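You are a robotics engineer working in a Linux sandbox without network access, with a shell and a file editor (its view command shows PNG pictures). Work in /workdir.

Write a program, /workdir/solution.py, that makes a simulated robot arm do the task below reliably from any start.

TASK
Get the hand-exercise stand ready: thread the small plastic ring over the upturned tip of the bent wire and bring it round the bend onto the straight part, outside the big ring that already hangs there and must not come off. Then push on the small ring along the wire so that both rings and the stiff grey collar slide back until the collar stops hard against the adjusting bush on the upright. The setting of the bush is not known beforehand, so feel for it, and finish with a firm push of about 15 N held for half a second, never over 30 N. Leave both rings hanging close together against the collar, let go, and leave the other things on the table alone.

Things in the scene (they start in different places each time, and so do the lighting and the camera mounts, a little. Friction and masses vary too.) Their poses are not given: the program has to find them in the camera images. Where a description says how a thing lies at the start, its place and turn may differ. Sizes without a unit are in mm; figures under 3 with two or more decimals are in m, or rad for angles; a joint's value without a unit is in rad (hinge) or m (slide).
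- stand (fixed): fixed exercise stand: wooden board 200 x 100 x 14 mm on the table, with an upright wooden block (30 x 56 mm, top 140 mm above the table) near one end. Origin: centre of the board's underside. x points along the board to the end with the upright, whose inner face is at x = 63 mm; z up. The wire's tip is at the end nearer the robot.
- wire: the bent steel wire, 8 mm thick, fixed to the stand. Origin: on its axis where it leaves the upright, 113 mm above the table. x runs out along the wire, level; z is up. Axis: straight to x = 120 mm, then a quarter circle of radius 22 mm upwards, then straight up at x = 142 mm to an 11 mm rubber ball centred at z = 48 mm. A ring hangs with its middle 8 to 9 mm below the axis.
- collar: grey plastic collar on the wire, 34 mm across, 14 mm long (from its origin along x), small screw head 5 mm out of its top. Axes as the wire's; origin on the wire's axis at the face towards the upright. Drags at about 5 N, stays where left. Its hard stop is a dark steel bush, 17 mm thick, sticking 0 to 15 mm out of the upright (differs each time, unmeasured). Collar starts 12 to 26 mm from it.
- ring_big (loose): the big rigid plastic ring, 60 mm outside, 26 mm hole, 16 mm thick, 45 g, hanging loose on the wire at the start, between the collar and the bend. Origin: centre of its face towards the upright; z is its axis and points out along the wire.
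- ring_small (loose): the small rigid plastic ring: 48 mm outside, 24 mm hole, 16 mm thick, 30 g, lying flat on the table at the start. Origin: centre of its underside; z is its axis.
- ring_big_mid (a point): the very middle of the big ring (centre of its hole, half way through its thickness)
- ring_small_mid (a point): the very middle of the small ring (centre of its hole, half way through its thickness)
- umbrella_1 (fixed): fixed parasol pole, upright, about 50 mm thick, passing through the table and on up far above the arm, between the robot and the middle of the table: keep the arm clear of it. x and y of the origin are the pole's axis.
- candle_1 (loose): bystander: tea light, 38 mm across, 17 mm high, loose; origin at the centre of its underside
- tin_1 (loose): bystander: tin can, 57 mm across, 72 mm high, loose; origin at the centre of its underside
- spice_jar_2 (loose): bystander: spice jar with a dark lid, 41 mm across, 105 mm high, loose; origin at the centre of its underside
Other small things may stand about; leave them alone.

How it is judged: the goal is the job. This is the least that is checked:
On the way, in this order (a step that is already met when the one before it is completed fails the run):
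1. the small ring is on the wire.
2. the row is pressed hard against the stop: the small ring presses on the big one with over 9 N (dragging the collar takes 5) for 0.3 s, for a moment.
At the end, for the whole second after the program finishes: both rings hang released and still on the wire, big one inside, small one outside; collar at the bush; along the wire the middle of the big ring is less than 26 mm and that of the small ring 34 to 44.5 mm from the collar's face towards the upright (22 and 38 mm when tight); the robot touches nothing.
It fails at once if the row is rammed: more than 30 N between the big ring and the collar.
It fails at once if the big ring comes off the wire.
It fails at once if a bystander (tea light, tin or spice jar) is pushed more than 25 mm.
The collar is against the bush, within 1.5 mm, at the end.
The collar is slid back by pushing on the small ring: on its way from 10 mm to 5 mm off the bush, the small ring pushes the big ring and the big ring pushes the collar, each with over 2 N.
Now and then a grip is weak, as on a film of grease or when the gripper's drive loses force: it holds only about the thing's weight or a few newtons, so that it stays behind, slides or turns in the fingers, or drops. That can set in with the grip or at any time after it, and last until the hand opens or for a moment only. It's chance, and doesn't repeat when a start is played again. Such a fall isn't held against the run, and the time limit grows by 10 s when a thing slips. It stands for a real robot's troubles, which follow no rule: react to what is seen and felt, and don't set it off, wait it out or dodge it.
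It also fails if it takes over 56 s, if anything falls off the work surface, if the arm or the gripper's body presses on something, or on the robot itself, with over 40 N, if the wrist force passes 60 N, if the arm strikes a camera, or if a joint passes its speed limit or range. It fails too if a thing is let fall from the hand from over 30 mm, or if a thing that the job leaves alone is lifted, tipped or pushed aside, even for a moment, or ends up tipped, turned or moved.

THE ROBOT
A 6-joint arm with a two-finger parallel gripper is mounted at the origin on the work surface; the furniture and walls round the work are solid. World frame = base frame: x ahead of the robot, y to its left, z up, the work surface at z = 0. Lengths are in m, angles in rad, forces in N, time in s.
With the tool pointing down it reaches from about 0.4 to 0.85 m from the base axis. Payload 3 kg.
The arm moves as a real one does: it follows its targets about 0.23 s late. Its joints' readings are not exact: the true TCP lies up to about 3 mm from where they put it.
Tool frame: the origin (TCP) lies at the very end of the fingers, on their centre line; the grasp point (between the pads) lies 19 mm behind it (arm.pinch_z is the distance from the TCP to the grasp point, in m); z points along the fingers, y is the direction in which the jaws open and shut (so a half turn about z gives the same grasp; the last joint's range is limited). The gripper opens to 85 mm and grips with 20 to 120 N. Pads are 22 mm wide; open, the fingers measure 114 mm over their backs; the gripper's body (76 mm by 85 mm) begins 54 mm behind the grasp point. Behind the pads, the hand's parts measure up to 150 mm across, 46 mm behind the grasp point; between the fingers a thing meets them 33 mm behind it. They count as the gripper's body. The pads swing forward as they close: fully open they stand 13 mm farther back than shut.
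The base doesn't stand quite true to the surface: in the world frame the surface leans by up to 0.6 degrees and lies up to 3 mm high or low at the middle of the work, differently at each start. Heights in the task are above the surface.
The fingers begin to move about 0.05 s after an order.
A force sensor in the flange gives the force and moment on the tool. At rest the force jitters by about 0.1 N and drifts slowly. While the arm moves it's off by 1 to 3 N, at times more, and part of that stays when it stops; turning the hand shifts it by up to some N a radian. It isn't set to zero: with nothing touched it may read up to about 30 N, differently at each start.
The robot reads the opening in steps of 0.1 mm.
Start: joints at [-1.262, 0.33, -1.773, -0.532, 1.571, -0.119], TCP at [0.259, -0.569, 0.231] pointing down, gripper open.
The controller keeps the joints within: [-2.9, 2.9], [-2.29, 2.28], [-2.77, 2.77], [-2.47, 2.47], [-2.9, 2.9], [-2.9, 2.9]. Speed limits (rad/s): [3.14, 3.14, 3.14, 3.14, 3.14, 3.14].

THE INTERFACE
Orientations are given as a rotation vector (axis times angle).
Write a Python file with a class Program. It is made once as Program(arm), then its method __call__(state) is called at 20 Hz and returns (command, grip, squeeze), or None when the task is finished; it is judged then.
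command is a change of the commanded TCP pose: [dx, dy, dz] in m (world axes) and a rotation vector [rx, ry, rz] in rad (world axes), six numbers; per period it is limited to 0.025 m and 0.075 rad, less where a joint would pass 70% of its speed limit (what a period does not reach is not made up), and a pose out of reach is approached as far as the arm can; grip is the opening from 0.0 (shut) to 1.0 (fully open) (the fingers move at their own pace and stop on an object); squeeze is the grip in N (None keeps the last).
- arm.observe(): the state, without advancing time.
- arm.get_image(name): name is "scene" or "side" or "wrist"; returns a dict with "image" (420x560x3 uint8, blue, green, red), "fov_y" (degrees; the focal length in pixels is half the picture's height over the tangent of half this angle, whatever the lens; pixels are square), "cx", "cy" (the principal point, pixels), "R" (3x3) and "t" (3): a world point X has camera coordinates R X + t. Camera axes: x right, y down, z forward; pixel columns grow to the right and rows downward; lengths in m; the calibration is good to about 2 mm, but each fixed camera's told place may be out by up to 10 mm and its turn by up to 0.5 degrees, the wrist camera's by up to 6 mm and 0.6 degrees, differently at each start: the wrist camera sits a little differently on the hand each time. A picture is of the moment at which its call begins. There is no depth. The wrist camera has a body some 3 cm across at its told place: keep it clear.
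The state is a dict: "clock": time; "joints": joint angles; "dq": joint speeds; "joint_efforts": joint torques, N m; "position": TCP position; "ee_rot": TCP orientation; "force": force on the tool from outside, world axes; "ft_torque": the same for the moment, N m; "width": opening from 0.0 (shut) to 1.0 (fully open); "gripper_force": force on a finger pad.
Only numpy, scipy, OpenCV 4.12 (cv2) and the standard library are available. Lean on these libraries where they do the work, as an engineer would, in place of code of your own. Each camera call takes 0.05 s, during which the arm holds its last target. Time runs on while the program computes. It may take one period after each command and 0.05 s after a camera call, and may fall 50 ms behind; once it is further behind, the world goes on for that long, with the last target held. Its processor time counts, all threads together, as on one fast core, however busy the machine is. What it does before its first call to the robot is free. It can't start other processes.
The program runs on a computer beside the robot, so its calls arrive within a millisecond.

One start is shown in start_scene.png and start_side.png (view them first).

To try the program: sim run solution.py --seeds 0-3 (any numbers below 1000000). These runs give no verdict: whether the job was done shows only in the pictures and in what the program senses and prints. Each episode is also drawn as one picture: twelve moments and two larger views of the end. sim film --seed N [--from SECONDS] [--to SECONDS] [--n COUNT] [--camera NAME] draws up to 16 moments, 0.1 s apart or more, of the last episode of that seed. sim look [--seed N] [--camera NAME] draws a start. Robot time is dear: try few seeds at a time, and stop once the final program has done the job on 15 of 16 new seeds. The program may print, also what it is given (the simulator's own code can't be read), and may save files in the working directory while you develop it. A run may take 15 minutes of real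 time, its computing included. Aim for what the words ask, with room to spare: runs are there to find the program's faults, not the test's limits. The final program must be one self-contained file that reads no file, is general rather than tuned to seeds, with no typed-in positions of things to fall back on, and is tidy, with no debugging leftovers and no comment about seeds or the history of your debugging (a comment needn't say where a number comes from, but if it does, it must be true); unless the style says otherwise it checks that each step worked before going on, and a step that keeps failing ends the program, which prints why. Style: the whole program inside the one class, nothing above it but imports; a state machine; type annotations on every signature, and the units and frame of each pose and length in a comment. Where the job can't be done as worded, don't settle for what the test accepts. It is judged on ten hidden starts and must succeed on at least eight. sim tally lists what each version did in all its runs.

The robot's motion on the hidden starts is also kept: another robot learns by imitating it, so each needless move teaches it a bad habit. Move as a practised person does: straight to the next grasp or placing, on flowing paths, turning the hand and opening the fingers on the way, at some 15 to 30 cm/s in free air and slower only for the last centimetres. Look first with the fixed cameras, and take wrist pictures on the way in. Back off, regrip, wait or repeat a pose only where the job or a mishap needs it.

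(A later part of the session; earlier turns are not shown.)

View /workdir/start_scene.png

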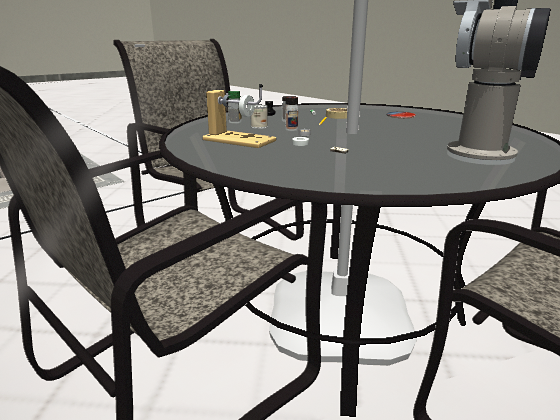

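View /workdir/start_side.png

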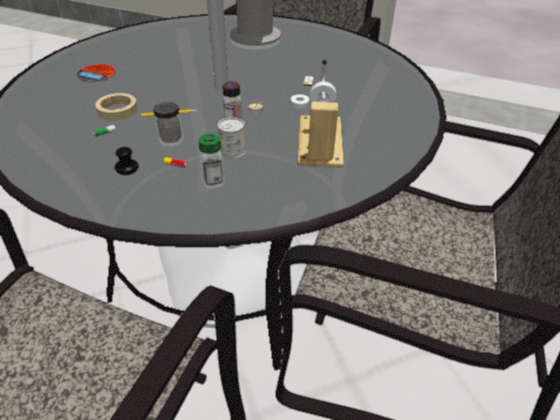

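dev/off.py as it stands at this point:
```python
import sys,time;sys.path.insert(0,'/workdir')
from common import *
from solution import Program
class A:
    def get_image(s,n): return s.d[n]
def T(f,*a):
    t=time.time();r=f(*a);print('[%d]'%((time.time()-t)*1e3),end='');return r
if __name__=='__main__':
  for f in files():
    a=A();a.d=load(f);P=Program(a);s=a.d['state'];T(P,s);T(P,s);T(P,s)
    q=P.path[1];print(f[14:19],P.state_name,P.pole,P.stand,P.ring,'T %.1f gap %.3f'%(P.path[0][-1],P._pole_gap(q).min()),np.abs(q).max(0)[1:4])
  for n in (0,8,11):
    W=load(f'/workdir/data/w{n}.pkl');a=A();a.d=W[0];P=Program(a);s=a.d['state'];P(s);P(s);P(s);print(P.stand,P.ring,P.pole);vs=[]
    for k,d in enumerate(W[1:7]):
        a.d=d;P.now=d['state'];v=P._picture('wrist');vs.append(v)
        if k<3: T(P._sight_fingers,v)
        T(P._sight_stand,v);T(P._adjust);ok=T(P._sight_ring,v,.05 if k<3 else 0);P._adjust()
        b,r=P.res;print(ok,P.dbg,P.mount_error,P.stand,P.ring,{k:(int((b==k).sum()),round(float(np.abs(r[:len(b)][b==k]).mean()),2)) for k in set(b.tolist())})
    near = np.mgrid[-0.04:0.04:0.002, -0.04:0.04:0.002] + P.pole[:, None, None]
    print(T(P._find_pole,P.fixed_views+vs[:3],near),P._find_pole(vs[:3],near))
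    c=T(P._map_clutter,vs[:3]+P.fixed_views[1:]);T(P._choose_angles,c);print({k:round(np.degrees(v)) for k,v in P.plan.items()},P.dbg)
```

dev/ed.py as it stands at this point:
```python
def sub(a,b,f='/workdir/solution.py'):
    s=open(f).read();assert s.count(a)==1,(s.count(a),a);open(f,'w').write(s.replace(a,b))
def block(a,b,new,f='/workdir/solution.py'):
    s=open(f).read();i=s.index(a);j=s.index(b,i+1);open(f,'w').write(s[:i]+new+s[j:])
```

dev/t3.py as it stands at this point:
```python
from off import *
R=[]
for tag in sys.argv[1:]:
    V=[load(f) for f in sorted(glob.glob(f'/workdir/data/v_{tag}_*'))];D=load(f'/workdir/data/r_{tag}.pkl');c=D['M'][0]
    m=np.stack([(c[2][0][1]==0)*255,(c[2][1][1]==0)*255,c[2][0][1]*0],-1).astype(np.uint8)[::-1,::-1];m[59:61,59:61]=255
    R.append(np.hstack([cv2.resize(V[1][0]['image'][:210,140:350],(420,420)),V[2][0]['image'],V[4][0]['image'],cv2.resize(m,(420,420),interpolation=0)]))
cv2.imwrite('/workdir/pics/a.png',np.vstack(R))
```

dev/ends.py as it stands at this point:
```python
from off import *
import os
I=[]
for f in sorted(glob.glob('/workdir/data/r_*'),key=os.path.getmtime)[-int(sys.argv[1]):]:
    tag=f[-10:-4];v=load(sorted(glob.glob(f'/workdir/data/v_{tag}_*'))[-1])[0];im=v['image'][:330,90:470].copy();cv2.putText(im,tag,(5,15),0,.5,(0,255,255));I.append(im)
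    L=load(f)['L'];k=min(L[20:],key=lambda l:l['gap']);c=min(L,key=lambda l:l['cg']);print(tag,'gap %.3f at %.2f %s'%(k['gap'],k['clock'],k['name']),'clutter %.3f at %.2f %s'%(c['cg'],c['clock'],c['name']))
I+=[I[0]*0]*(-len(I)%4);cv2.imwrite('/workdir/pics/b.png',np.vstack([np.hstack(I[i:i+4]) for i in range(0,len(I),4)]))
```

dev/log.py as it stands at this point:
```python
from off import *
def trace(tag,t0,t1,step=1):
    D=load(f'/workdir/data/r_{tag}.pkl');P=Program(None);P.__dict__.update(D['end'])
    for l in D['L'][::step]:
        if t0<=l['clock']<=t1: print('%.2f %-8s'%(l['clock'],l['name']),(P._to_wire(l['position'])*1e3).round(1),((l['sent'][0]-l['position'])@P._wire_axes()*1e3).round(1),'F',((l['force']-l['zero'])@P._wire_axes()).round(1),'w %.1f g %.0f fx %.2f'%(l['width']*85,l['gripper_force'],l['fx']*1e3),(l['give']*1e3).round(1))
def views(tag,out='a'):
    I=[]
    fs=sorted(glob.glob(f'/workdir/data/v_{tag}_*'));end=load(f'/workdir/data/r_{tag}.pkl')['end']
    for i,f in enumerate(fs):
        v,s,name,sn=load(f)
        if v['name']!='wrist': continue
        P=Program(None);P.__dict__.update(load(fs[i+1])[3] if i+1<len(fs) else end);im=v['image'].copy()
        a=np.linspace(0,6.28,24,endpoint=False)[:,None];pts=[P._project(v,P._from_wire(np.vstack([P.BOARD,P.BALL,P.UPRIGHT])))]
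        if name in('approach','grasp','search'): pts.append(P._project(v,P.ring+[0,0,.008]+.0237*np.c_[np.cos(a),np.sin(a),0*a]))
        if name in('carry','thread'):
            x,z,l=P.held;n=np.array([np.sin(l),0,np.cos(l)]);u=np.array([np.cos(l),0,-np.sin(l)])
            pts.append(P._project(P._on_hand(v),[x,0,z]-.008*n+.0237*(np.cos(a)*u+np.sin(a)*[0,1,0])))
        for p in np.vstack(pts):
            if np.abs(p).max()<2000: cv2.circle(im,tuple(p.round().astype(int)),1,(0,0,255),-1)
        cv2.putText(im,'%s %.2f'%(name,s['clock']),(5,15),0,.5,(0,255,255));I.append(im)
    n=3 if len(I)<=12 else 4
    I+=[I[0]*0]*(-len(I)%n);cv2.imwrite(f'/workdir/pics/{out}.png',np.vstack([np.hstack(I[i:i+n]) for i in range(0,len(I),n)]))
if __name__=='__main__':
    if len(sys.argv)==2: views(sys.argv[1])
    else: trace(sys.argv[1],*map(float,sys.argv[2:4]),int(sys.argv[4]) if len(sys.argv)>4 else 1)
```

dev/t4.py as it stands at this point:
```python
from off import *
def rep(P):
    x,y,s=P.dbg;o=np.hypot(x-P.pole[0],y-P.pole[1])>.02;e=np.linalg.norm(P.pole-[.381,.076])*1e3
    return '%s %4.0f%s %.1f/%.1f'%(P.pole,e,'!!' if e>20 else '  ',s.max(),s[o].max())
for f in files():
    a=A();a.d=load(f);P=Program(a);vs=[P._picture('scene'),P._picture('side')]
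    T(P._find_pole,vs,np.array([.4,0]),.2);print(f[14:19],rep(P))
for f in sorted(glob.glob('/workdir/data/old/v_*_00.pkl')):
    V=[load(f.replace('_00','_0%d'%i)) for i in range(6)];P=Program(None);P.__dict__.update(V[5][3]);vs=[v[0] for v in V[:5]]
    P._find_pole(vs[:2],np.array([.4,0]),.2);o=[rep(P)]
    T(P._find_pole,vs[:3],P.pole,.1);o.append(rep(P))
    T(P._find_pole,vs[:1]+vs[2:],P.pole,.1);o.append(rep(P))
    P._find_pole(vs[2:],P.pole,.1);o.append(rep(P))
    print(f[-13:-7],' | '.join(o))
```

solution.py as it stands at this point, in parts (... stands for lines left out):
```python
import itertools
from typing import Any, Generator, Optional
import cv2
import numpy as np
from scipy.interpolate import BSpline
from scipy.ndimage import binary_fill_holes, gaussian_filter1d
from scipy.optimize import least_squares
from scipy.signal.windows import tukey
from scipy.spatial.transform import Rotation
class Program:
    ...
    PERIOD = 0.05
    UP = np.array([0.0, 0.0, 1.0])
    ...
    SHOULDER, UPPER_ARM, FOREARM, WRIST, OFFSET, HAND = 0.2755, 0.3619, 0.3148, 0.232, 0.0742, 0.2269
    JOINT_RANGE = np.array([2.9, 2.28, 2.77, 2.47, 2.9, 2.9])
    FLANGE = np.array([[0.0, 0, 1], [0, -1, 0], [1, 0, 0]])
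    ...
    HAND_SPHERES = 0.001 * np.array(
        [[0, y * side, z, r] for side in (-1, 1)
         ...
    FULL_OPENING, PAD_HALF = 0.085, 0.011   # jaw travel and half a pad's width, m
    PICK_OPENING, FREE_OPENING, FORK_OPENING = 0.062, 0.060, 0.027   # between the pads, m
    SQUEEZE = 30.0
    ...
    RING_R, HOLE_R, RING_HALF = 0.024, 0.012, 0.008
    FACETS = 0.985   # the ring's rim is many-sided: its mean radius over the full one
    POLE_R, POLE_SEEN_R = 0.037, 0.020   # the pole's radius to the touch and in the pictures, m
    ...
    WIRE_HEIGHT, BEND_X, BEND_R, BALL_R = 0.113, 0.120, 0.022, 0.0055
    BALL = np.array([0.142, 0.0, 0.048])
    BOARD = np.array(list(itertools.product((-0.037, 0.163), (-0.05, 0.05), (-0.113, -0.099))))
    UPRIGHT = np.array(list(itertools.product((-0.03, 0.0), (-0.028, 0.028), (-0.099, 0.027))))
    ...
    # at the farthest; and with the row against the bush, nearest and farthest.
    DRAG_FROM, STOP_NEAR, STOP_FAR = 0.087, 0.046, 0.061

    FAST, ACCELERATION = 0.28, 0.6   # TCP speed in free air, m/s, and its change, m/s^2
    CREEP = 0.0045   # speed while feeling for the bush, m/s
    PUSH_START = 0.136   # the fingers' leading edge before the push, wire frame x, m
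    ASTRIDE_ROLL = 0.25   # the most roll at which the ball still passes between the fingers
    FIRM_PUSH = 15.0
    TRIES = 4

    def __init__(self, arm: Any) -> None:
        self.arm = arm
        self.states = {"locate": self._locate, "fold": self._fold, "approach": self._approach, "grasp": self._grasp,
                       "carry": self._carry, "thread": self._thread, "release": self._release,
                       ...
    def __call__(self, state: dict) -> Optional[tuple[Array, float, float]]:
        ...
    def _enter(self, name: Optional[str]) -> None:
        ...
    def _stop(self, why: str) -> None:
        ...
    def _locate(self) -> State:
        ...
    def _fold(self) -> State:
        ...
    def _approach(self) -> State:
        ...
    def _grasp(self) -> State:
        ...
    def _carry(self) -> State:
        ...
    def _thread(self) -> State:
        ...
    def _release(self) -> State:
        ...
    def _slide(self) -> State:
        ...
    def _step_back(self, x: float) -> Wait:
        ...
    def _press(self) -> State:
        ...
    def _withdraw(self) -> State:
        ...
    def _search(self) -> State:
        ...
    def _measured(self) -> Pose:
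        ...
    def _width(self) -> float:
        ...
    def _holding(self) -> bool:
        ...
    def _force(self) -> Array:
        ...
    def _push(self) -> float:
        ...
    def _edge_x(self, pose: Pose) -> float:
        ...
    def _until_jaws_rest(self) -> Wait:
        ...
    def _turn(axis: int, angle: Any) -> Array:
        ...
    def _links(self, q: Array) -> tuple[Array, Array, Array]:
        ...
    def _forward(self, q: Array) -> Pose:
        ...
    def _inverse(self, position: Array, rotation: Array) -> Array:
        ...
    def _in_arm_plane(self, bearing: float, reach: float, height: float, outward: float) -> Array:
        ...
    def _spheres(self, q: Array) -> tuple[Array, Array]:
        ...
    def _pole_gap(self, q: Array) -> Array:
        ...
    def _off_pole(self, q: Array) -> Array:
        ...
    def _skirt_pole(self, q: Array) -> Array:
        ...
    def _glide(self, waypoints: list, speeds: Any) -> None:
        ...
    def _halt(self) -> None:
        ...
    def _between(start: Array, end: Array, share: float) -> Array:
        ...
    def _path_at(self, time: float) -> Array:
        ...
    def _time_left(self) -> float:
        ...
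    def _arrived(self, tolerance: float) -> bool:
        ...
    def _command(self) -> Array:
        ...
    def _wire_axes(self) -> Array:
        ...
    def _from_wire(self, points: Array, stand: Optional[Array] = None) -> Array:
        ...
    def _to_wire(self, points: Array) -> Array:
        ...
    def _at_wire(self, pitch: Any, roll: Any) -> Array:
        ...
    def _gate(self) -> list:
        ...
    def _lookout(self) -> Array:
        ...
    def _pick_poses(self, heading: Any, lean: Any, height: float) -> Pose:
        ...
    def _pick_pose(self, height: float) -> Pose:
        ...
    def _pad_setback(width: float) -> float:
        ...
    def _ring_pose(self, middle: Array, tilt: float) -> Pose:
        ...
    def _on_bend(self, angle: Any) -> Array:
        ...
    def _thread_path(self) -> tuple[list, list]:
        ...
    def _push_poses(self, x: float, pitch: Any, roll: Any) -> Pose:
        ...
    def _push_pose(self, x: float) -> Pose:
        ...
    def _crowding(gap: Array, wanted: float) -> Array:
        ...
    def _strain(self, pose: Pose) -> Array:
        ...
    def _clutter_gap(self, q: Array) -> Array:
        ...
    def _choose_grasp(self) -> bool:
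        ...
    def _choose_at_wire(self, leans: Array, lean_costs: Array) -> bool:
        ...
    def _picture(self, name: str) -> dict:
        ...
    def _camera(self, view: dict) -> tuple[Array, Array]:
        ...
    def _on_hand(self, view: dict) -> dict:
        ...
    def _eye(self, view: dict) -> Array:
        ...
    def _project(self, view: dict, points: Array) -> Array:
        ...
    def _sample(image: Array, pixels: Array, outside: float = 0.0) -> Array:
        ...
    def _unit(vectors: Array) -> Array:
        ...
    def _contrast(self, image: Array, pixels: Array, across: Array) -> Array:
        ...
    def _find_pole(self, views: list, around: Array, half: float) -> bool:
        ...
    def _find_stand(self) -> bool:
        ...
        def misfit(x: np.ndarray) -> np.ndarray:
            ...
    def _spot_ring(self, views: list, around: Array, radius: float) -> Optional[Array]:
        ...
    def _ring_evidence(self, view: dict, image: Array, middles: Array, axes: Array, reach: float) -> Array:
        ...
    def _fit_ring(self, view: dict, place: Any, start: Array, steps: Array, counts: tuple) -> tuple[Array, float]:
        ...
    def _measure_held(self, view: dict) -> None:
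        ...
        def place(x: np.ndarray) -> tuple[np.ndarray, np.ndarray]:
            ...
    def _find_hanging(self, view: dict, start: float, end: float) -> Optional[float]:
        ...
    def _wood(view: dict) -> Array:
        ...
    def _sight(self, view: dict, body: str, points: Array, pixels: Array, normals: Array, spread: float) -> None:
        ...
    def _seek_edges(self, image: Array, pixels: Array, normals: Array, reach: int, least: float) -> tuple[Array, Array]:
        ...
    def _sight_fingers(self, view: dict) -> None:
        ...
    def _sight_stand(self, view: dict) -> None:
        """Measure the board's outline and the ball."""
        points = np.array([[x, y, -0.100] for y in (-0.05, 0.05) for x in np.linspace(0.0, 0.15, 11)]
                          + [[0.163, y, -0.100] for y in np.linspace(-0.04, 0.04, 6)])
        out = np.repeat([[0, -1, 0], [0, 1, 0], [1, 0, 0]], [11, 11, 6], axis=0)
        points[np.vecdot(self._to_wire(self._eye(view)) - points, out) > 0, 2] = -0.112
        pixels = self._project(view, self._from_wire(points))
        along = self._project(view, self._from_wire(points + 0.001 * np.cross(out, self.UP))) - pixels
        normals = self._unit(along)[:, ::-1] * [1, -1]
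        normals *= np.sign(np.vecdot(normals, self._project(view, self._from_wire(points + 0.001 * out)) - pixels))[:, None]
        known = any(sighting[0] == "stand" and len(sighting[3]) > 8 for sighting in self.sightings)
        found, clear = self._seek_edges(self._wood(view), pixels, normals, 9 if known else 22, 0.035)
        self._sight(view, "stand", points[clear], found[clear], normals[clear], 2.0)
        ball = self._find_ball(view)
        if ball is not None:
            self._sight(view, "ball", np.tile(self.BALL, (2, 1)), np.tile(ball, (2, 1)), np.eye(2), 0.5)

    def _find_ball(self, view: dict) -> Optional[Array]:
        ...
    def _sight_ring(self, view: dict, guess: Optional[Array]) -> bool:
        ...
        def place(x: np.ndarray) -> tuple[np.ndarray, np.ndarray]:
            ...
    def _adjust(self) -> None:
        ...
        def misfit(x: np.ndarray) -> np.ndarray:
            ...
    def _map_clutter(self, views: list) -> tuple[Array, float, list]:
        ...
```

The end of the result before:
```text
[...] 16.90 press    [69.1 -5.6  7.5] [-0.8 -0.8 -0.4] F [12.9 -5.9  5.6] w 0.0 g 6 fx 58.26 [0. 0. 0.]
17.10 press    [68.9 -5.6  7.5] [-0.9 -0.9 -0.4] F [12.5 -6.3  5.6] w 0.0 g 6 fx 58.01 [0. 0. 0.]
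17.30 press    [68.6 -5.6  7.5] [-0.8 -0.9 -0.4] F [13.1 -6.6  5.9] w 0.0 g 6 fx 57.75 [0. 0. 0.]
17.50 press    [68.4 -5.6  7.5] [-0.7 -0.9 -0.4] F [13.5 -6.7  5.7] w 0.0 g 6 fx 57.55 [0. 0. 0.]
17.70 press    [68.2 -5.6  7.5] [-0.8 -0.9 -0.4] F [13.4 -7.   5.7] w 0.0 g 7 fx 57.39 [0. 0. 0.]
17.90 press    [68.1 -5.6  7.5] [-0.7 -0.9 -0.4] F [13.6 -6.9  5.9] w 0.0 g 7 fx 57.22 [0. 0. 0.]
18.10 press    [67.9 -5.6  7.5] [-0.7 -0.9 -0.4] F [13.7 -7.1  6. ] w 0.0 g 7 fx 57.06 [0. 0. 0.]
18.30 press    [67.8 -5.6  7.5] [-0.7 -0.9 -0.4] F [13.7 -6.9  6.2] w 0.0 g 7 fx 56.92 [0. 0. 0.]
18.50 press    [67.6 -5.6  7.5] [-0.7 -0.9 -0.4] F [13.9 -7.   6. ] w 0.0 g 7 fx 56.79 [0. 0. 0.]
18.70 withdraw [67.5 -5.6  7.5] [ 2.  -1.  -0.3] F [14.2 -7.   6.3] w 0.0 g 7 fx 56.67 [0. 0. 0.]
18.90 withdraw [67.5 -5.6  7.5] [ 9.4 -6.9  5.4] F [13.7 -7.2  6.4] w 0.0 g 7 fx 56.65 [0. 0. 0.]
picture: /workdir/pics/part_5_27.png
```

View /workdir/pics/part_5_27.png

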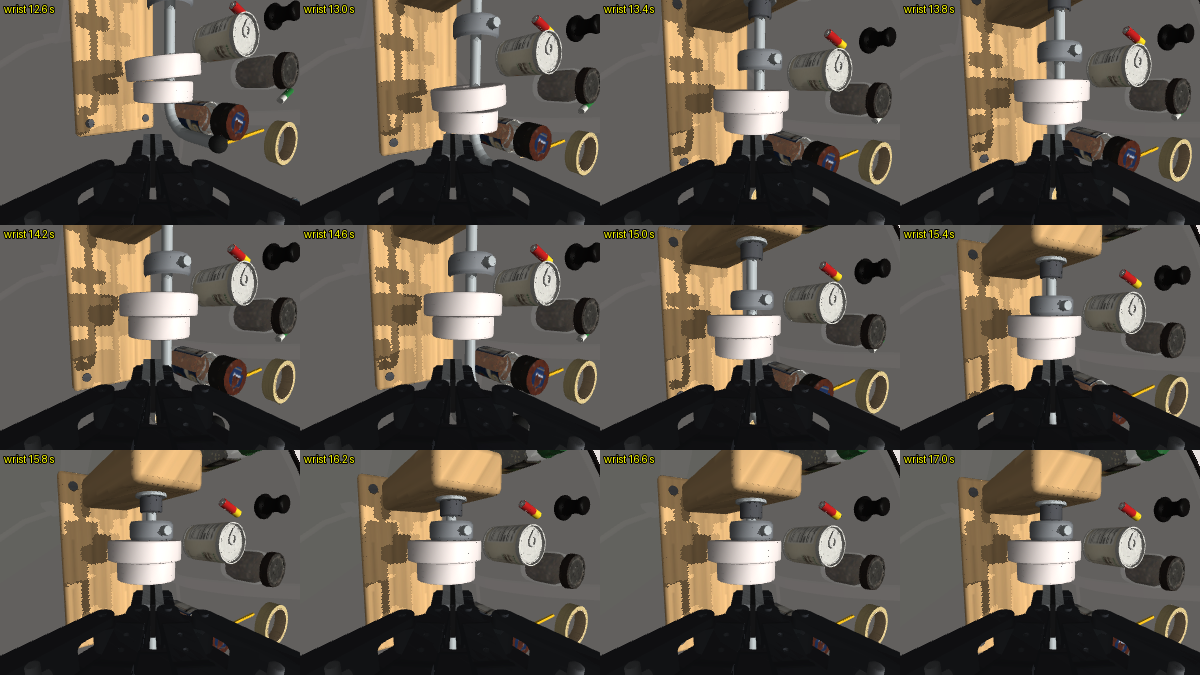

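```bash
cd /workdir/dev; cat > ov.py <<'E'
from off import *
import os
I=[]
for f in sorted(glob.glob('/workdir/data/r_*'),key=os.path.getmtime)[-int(sys.argv[1]):]:
    tag=f[-10:-4];fs=sorted(glob.glob(f'/workdir/data/v_{tag}_*'));v=load(fs[-1])[0];P=Program(None);P.__dict__.update(load(f)['end'])
    print(tag,[round(np.degrees(load(g)[3]['stand'][3]),1) for g in fs[2:]],P.stand[2].round(4),(P.mount_error*1e3).round(1))
    im=v['image'].copy();pts=np.vstack([[[x,0,0] for x in np.arange(0,.12,.005)],P.BOARD,P.UPRIGHT,[[x,y,-.1] for x in np.arange(-.03,.16,.02) for y in(-.05,.05)]])
    for p in P._project(v,P._from_wire(pts)):
        if np.abs(p).max()<2000: cv2.circle(im,tuple(p.round().astype(int)),1,(0,0,255),-1)
    im=im[:360,20:480].copy();cv2.putText(im,tag,(5,15),0,.5,(0,255,255));I.append(im)
I+=[I[0]*0]*(-len(I)%4);cv2.imwrite('/workdir/pics/b.png',np.vstack([np.hstack(I[i:i+4]) for i in range(0,len(I),4)]))
E
python3 ov.py 8; python3 log.py 397606
```

View /workdir/pics/b.png

View /workdir/pics/a.png

```text
350745 [np.float64(-157.9), np.float64(-157.9), np.float64(-158.3), np.float64(-158.2), np.float64(-158.2), np.float64(-158.1), np.float64(-158.1), np.float64(-158.2), np.float64(-158.2)] 0.1101 [-0.4  1.5 -4.2 -7.5  7.2  1.7]
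397606 [np.float64(-145.5), np.float64(-145.5), np.float64(-144.5), np.float64(-144.2), np.float64(-144.1), np.float64(-144.0), np.float64(-144.0), np.float64(-144.1), np.float64(-144.1)] 0.1095 [ 0.3 -0.8 -2.1 -8.2 -0.2 -2.3]
457124 [np.float64(-149.8), np.float64(-149.8), np.float64(-149.4), np.float64(-149.2), np.float64(-149.2), np.float64(-149.2), np.float64(-149.0), np.float64(-149.3), np.float64(-149.3)] 0.1112 [-3.1  2.6 -0.1 -0.5 -4.7 -3.9]
271851 [np.float64(-153.5), np.float64(-153.5), np.float64(-153.0), np.float64(-152.8), np.float64(-152.8), np.float64(-152.7), np.float64(-152.6), np.float64(-152.5), np.float64(-152.5)] 0.1101 [ 3.1  1.5 -2.7  4.7  1.3  6.2]
507371 [np.float64(-155.2), np.float64(-155.2), np.float64(-156.4), np.float64(-156.6), np.float64(-156.6), np.float64(-156.5), np.float64(-156.5), np.float64(-156.4), np.float64(-156.4)] 0.1107 [-2.9  2.   3.7 -5.3 -5.3 -1.5]
439580 [np.float64(-160.2), np.float64(-160.2), np.float64(-161.6), np.float64(-161.1), np.float64(-161.1), np.float64(-161.1), np.float64(-160.8), np.float64(-160.8), np.float64(-160.8)] 0.1125 [-3.  -2.1  0.9  6.8  4.3  2.8]
586876 [np.float64(-152.3), np.float64(-152.3), np.float64(-150.8), np.float64(-150.7), np.float64(-150.6), np.float64(-150.6), np.float64(-150.8), np.float64(-150.9), np.float64(-150.8)] 0.1106 [ 2.9 -0.3  1.5  3.8  4.8  0. ]
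345766 [np.float64(-152.3), np.float64(-152.3), np.float64(-152.4), np.float64(-152.5), np.float64(-152.5), np.float64(-152.3), np.float64(-152.2), np.float64(-152.3), np.float64(-152.3)] 0.1126 [  2.4   4.1  -2.1   2.2 -12.9  -2.1]
```

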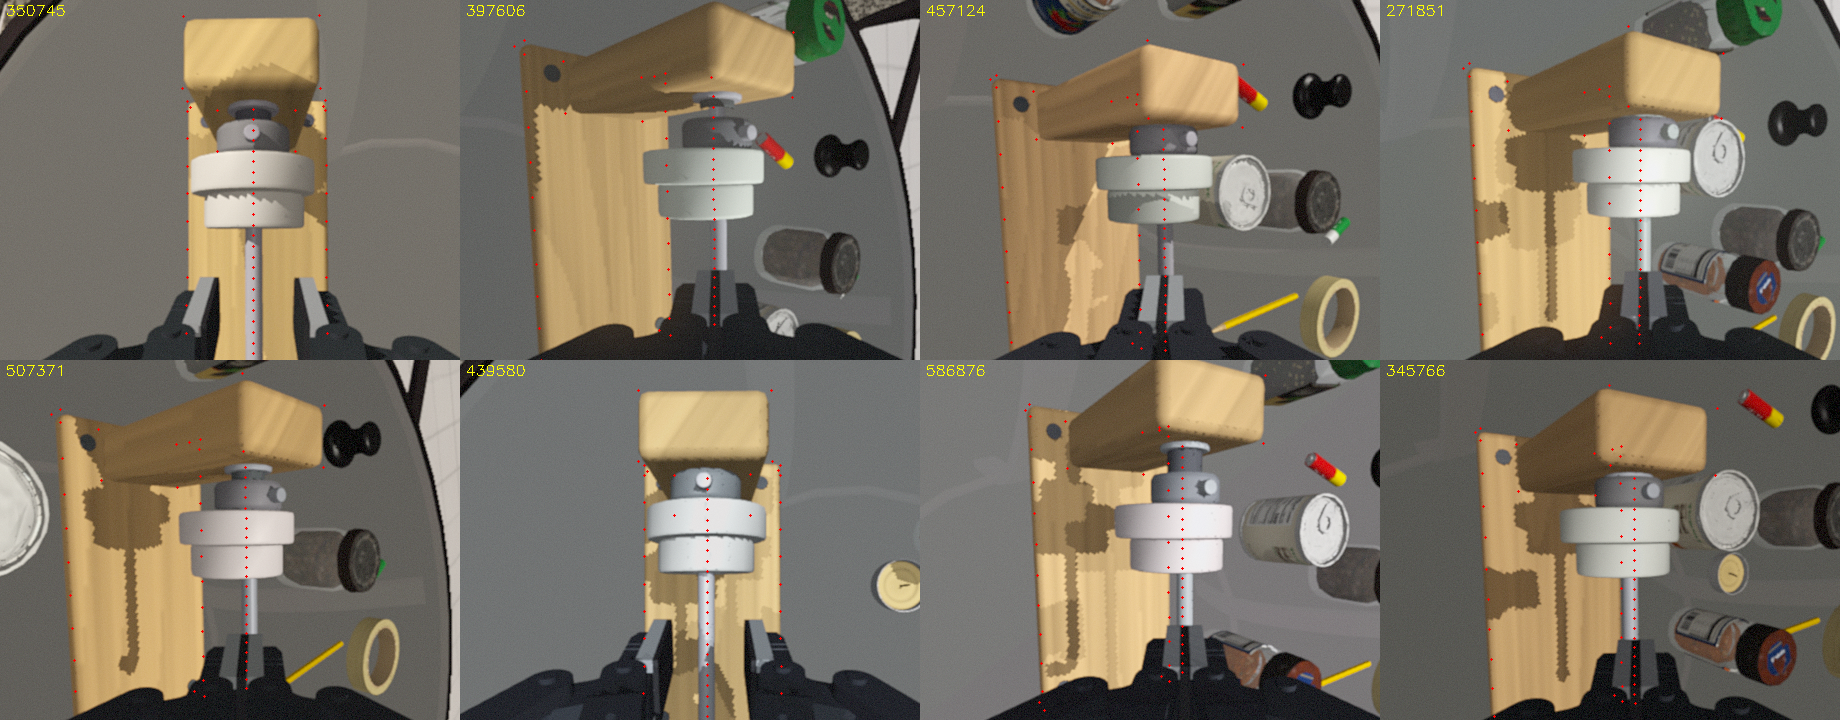

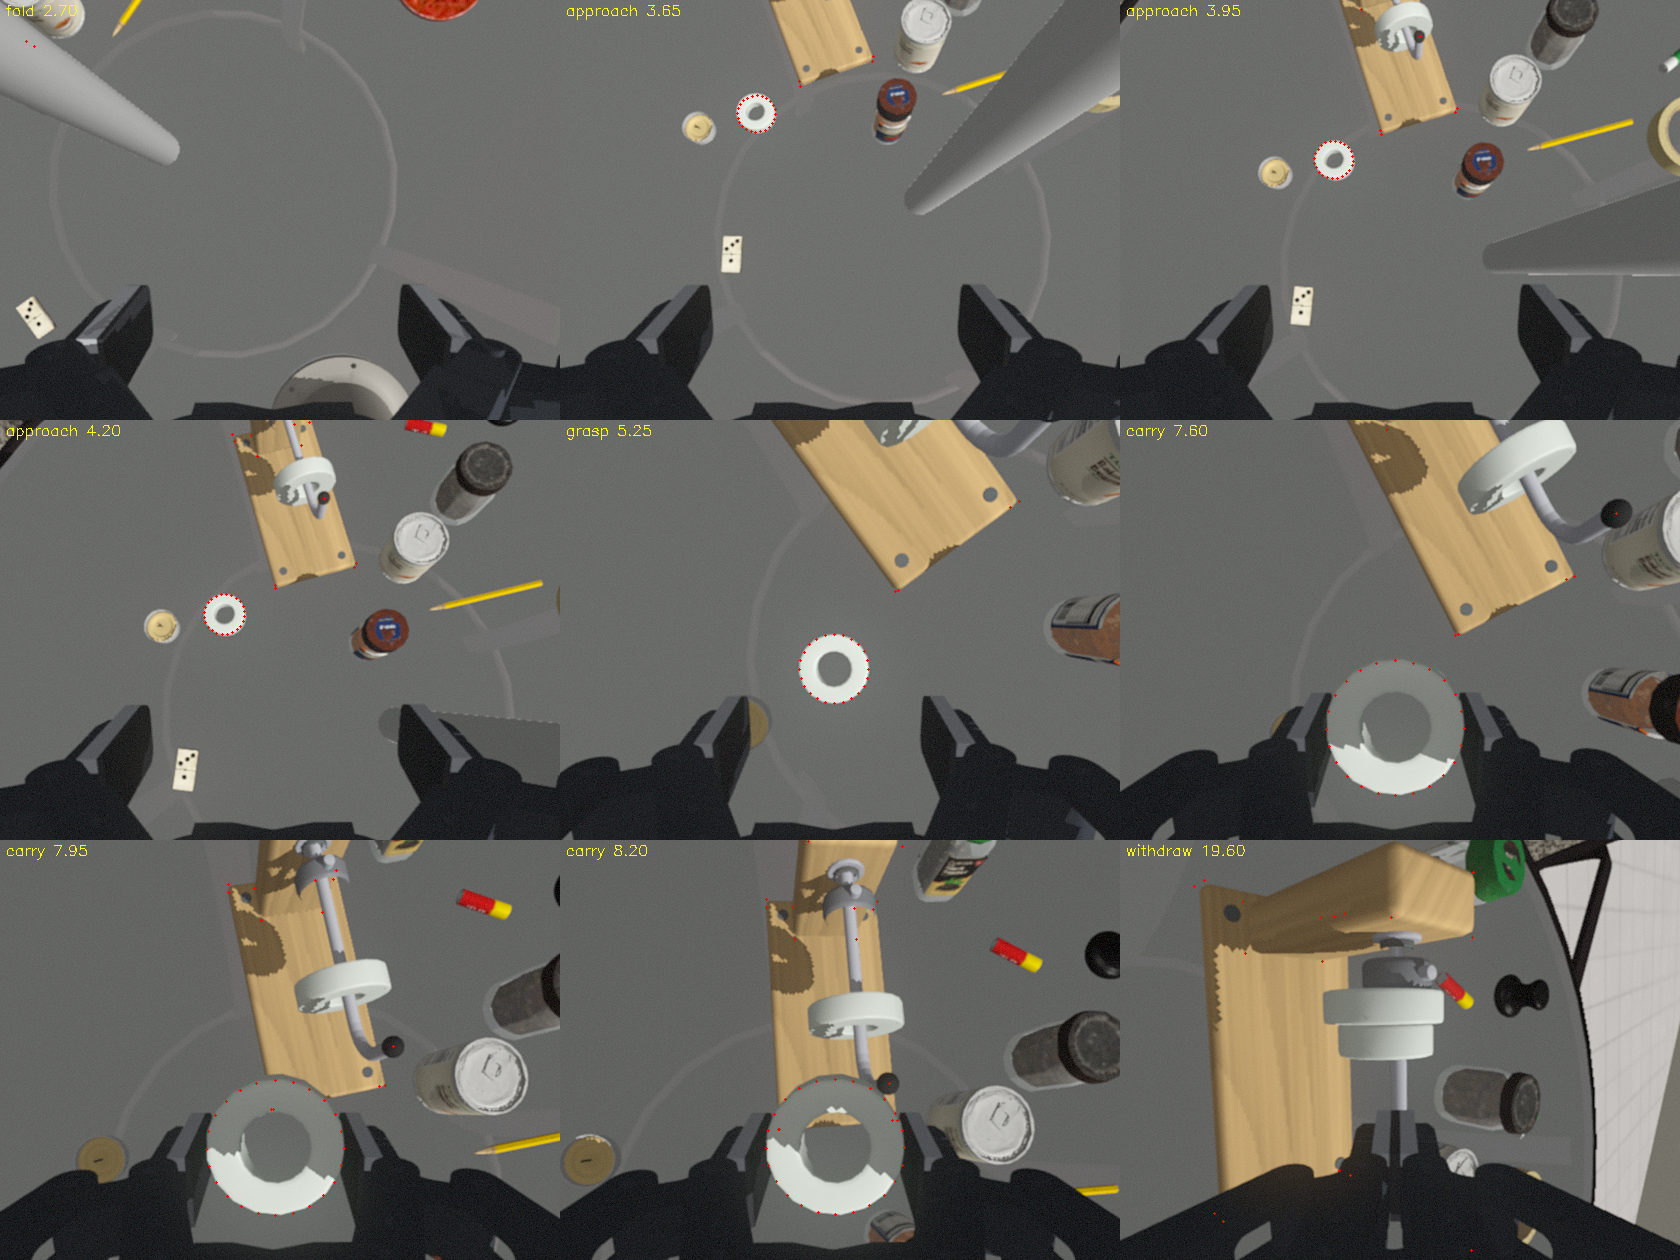

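```bash
cd /workdir/dev; cp ../data/v_* ../data/old/; python3 - <<'E'
from ed import *
sub('''        points = np.array([[x, y, -0.100] for y in (-0.05, 0.05) for x in np.linspace(0.0, 0.15, 11)]
                          + [[0.163, y, -0.100] for y in np.linspace(-0.04, 0.04, 6)])
        out = np.repeat([[0, -1, 0], [0, 1, 0], [1, 0, 0]], [11, 11, 6], axis=0)
        points[np.vecdot(self._to_wire(self._eye(view)) - points, out) > 0, 2] = -0.112
''','''        points = np.array([[x, y, -0.099] for y in (-0.05, 0.05) for x in np.linspace(0.0, 0.15, 11)]
                          + [[0.163, y, -0.099] for y in np.linspace(-0.04, 0.04, 6)])
        out = np.repeat([[0, -1, 0], [0, 1, 0], [1, 0, 0]], [11, 11, 6], axis=0)
        # The outline is a side's lower edge where that side shows, and its upper edge elsewhere.
        side_shows = np.vecdot(self._to_wire(self._eye(view)) - points, out) > 0
        points[:, 2] -= np.where(side_shows, 0.014 - self.EDGE, self.EDGE)
        points -= self.INSET * out
''')
sub("    FIRM_PUSH =","    EDGE, INSET = 0.001, 0.0\n    FIRM_PUSH =")
E
cat > cal.py <<'E'
from off import *
import multiprocessing as mp,itertools,solution
runs=[]
for f in sorted(glob.glob('/workdir/data/old/v_*_00.pkl')):
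    V=[load(g) for g in sorted(glob.glob(f.replace('_00','_*')))];runs.append(V)
ls=solution.least_squares
def job(m):
    Program.FACETS,Program.EDGE,Program.INSET=m;out=[]
    def spy(*a,**k): r=ls(*a,**k);spy.r=r;return r
    solution.least_squares=spy
    for V in runs:
        P=Program(None);last=[v for v in V if v[2]=='carry'];
        if not last: continue
        P.__dict__.update(last[-1][3])
        for v,s,name,sn in V:
            if v['name']!='wrist' or name not in('fold','approach','grasp','carry'): continue
            P.now=s
            if name in('fold','approach'): P._sight_fingers(v)
            if name!='fold': P._sight_stand(v)
            if name in('approach','grasp'): P._sight_ring(v,P.ring)
        P._adjust();P._adjust();out.append([spy.r.cost,P.stand[2]*1e3,P.ring[2]*1e3,P.mount_error[2]*1e3])
    return '%s %s sd %s'%(m,np.mean(out,0).round(2),np.std(out,0).round(1))
cv2.setNumThreads(0)
with mp.Pool(4) as p:
    for r in p.map(job,list(itertools.product((.97,.978,.985),(.001,.003),(0,.0005,.001,.0015)))): print(r)
E
OMP_NUM_THREADS=1 python3 cal.py
```

```text
(0.97, 0.001, 0) [ 40.08 111.     5.74  -0.3 ] sd [20.5  1.7  2.1  2. ]
(0.97, 0.001, 0.0005) [ 39.17 111.94   6.61  -0.26] sd [20.   1.6  2.   2.1]
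(0.97, 0.001, 0.001) [ 41.66 112.81   7.38  -0.24] sd [19.3  1.4  2.   2.1]
(0.97, 0.001, 0.0015) [ 48.48 113.74   8.07  -0.22] sd [19.   1.5  1.9  2.1]
(0.97, 0.003, 0) [ 33.54 111.74   6.64  -0.26] sd [18.7  1.5  2.1  2.1]
(0.97, 0.003, 0.0005) [ 36.   112.68   7.5   -0.23] sd [19.   1.4  2.   2.1]
(0.97, 0.003, 0.001) [ 42.81 113.66   8.27  -0.21] sd [18.2  1.5  2.   2.1]
(0.97, 0.003, 0.0015) [ 54.07 114.64   8.77  -0.21] sd [18.1  1.6  2.   2.1]
(0.978, 0.001, 0) [ 40.02 110.86   5.3   -0.31] sd [20.8  1.7  2.1  2. ]
(0.978, 0.001, 0.0005) [ 39.41 111.81   6.16  -0.27] sd [20.3  1.5  2.1  2.1]
(0.978, 0.001, 0.001) [ 42.18 112.67   6.91  -0.25] sd [19.6  1.4  2.   2.1]
(0.978, 0.001, 0.0015) [ 49.24 113.6    7.62  -0.23] sd [19.3  1.5  1.9  2.1]
(0.978, 0.003, 0) [ 33.79 111.61   6.2   -0.27] sd [19.1  1.4  2.1  2.1]
(0.978, 0.003, 0.0005) [ 36.54 112.55   7.06  -0.24] sd [19.4  1.4  2.   2.1]
(0.978, 0.003, 0.001) [ 43.62 113.53   7.84  -0.21] sd [18.7  1.4  2.   2.1]
(0.978, 0.003, 0.0015) [ 55.04 114.52   8.36  -0.21] sd [18.5  1.6  2.   2.1]
(0.985, 0.001, 0) [ 40.71 110.74   4.89  -0.31] sd [20.9  1.7  2.1  2. ]
(0.985, 0.001, 0.0005) [ 40.32 111.7    5.76  -0.28] sd [20.3  1.5  2.1  2.1]
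(0.985, 0.001, 0.001) [ 43.31 112.57   6.52  -0.25] sd [19.6  1.4  2.   2.1]
(0.985, 0.001, 0.0015) [ 50.54 113.52   7.25  -0.23] sd [19.2  1.4  1.9  2.1]
(0.985, 0.003, 0) [ 34.73 111.51   5.81  -0.27] sd [19.2  1.4  2.1  2.1]
(0.985, 0.003, 0.0005) [ 37.69 112.46   6.68  -0.24] sd [19.5  1.4  2.1  2.1]
(0.985, 0.003, 0.001) [ 44.93 113.45   7.48  -0.21] sd [18.7  1.4  2.   2.1]
(0.985, 0.003, 0.0015) [ 56.48 114.43   8.06  -0.21] sd [18.6  1.6  2.1  2.1]
```

```bash
cd /workdir/dev; cat > t6.py <<'E'
from off import *
for tag,t0,t1 in (('439580',7.3,9.2),('397606',10.4,11.6),('350745',5.2,8.2)):
    D=load(f'/workdir/data/r_{tag}.pkl');P=Program(None);P.__dict__.update(D['end']);P.clutter=D['M'][0];print(tag)
    for l in D['L'][::3]:
        if t0<l['clock']<t1:
            q=P._inverse(*l['sent']);print('%.2f'%l['clock'],(P._to_wire(l['sent'][0])*1e3).round(),'cmd %.3f meas %.3f'%(P._pole_gap(q),l['gap']),'clut %.3f %.3f'%(P._clutter_gap(q),l['cg']),q.round(2),(P._turn(2,-q[0])[:2,:2]@P.pole).round(3),P._links(q)[1][0].round(3))
E
python3 t6.py; python3 t3.py 439580 350745
```

View /workdir/pics/a.png

```text
439580
7.40 [134. 179. -78.] cmd 0.016 meas 0.017 clut 0.012 0.009 [ 0.26  0.63 -2.29 -1.34  1.57 -1.37] [ 0.384 -0.018] 0.283
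7.55 [134. 177. -40.] cmd 0.016 meas 0.015 clut 0.016 0.009 [ 0.26  0.49 -2.29 -1.21  1.57 -1.36] [ 0.384 -0.02 ] 0.283
7.70 [135. 147. -11.] cmd 0.012 meas 0.014 clut 0.003 0.010 [ 0.32  0.4  -2.27 -1.1   1.57 -1.26] [ 0.382 -0.042] 0.285
7.85 [140. 113.  13.] cmd 0.008 meas 0.014 clut 0.017 0.013 [ 0.39  0.33 -2.25 -1.01  1.57 -1.15] [ 0.378 -0.068] 0.286
8.00 [149.  78.  34.] cmd 0.005 meas 0.011 clut 0.038 0.001 [ 0.46  0.27 -2.23 -0.93  1.57 -1.02] [ 0.373 -0.094] 0.285
8.15 [164.  46.  54.] cmd 0.017 meas 0.007 clut 0.029 0.018 [ 0.52  0.2  -2.22 -0.85  1.57 -0.87] [ 0.366 -0.118] 0.279
8.30 [172.  25.  68.] cmd 0.026 meas 0.007 clut 0.028 0.041 [ 0.57  0.16 -2.2  -0.8   1.57 -0.69] [ 0.36  -0.134] 0.279
8.45 [175.  15.  75.] cmd 0.031 meas 0.015 clut 0.023 0.033 [ 0.59  0.15 -2.19 -0.77  1.57 -0.53] [ 0.358 -0.141] 0.28
8.60 [178.  11.  79.] cmd 0.033 meas 0.023 clut 0.027 0.036 [ 0.59  0.14 -2.19 -0.76  1.57 -0.38] [ 0.357 -0.144] 0.279
8.75 [178.  12.  79.] cmd 0.033 meas 0.028 clut 0.029 0.030 [ 0.59  0.14 -2.19 -0.75  1.57 -0.24] [ 0.357 -0.144] 0.279
8.95 [176.  12.  79.] cmd 0.032 meas 0.030 clut 0.032 0.031 [ 0.59  0.14 -2.18 -0.75  1.57 -0.07] [ 0.357 -0.143] 0.281
9.10 [170.  10.  79.] cmd 0.030 meas 0.030 clut 0.027 0.033 [ 0.59  0.16 -2.16 -0.75  1.57  0.07] [ 0.357 -0.143] 0.287
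397606
10.55 [142.   2.   4.] cmd 0.026 meas 0.020 clut 0.005 1.000 [ 0.32  0.77 -2.31 -1.93  1.5  -0.37] [ 0.383 -0.044] 0.272
10.70 [158.   3.   0.] cmd 0.027 meas 0.020 clut 0.020 1.000 [ 0.33  0.8  -2.35 -2.02  1.44 -0.38] [ 0.383 -0.049] 0.256
10.85 [164.   0.  -4.] cmd 0.005 meas 0.030 clut 0.020 1.000 [ 0.39  0.88 -2.35 -2.13  1.29 -0.39] [ 0.379 -0.072] 0.252
11.00 [164.  -6.  -7.] cmd 0.007 meas 0.019 clut 0.014 1.000 [ 0.46  0.95 -2.32 -2.18  1.13 -0.38] [ 0.373 -0.099] 0.255
11.15 [163. -11.  -9.] cmd 0.029 meas 0.004 clut 0.009 1.000 [ 0.53  0.94 -2.29 -2.07  0.96 -0.32] [ 0.365 -0.125] 0.266
11.30 [163. -14.  -6.] cmd 0.032 meas 0.012 clut 0.006 1.000 [ 0.58  0.87 -2.27 -1.88  0.85 -0.24] [ 0.36 -0.14] 0.278
11.45 [164. -16.  -2.] cmd 0.035 meas 0.030 clut 0.006 1.000 [ 0.6   0.81 -2.26 -1.73  0.79 -0.19] [ 0.357 -0.148] 0.286
350745
5.25 [120.  81.  66.] cmd 0.027 meas 0.044 clut 0.039 0.048 [ 0.57  0.38 -2.27 -1.33  1.32  0.81] [ 0.361 -0.137] 0.283
5.40 [115.  89.  44.] cmd 0.022 meas 0.034 clut 0.018 0.036 [ 0.57  0.44 -2.24 -1.32  1.29  0.95] [ 0.362 -0.136] 0.294
5.55 [113.  99.  16.] cmd 0.017 meas 0.027 clut 0.024 0.039 [ 0.56  0.51 -2.22 -1.32  1.26  1.09] [ 0.363 -0.132] 0.301
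5.70 [112. 106. -21.] cmd 0.014 meas 0.023 clut 0.014 0.020 [ 0.55  0.61 -2.21 -1.38  1.24  1.19] [ 0.364 -0.13 ] 0.307
5.90 [111. 106. -52.] cmd 0.014 meas 0.019 clut 0.003 0.004 [ 0.55  0.71 -2.2  -1.47  1.24  1.19] [ 0.364 -0.13 ] 0.307
6.05 [111. 107. -74.] cmd 0.013 meas 0.017 clut 0.002 0.006 [ 0.55  0.79 -2.19 -1.54  1.24  1.19] [ 0.364 -0.129] 0.307
6.20 [111. 107. -94.] cmd 0.013 meas 0.017 clut 0.002 -0.002 [ 0.55  0.85 -2.18 -1.59  1.25  1.19] [ 0.364 -0.129] 0.307
6.35 [ 111.  107. -104.] cmd 0.013 meas 0.016 clut 0.002 -0.001 [ 0.55  0.89 -2.17 -1.62  1.25  1.19] [ 0.364 -0.129] 0.307
6.50 [ 111.  107. -109.] cmd 0.013 meas 0.016 clut 0.001 -0.001 [ 0.55  0.9  -2.16 -1.63  1.25  1.19] [ 0.364 -0.129] 0.307
6.65 [ 111.  107. -109.] cmd 0.013 meas 0.015 clut 0.001 0.000 [ 0.55  0.9  -2.16 -1.63  1.25  1.19] [ 0.364 -0.129] 0.307
6.80 [ 111.  107. -109.] cmd 0.013 meas 0.014 clut 0.001 0.002 [ 0.55  0.9  -2.16 -1.63  1.25  1.19] [ 0.364 -0.129] 0.307
6.95 [ 111.  107. -109.] cmd 0.013 meas 0.013 clut 0.001 0.002 [ 0.55  0.9  -2.16 -1.63  1.25  1.19] [ 0.364 -0.129] 0.307
7.10 [ 111.  107. -106.] cmd 0.013 meas 0.013 clut 0.002 0.002 [ 0.55  0.89 -2.17 -1.62  1.25  1.19] [ 0.364 -0.129] 0.307
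7.25 [110. 107. -90.] cmd 0.013 meas 0.013 clut 0.001 0.002 [ 0.55  0.84 -2.18 -1.58  1.25  1.19] [ 0.364 -0.129] 0.308
7.40 [110. 107. -61.] cmd 0.013 meas 0.013 clut 0.001 0.001 [ 0.55  0.74 -2.2  -1.5   1.25  1.19] [ 0.364 -0.129] 0.308
7.55 [110. 104. -20.] cmd 0.014 meas 0.013 clut 0.011 0.000 [ 0.55  0.62 -2.21 -1.39  1.25  1.15] [ 0.364 -0.13 ] 0.307
7.70 [112.  92.  15.] cmd 0.019 meas 0.013 clut 0.016 0.003 [ 0.56  0.52 -2.23 -1.35  1.28  1.02] [ 0.362 -0.134] 0.301
7.85 [114.  81.  42.] cmd 0.024 meas 0.013 clut 0.016 0.010 [ 0.57  0.45 -2.24 -1.33  1.31  0.88] [ 0.361 -0.138] 0.294
8.00 [120.  69.  64.] cmd 0.030 meas 0.016 clut 0.027 0.020 [ 0.58  0.39 -2.27 -1.33  1.33  0.75] [ 0.359 -0.142] 0.285
8.15 [130.  57.  78.] cmd 0.038 meas 0.021 clut 0.026 0.022 [ 0.6   0.35 -2.3  -1.35  1.37  0.62] [ 0.358 -0.146] 0.273
```

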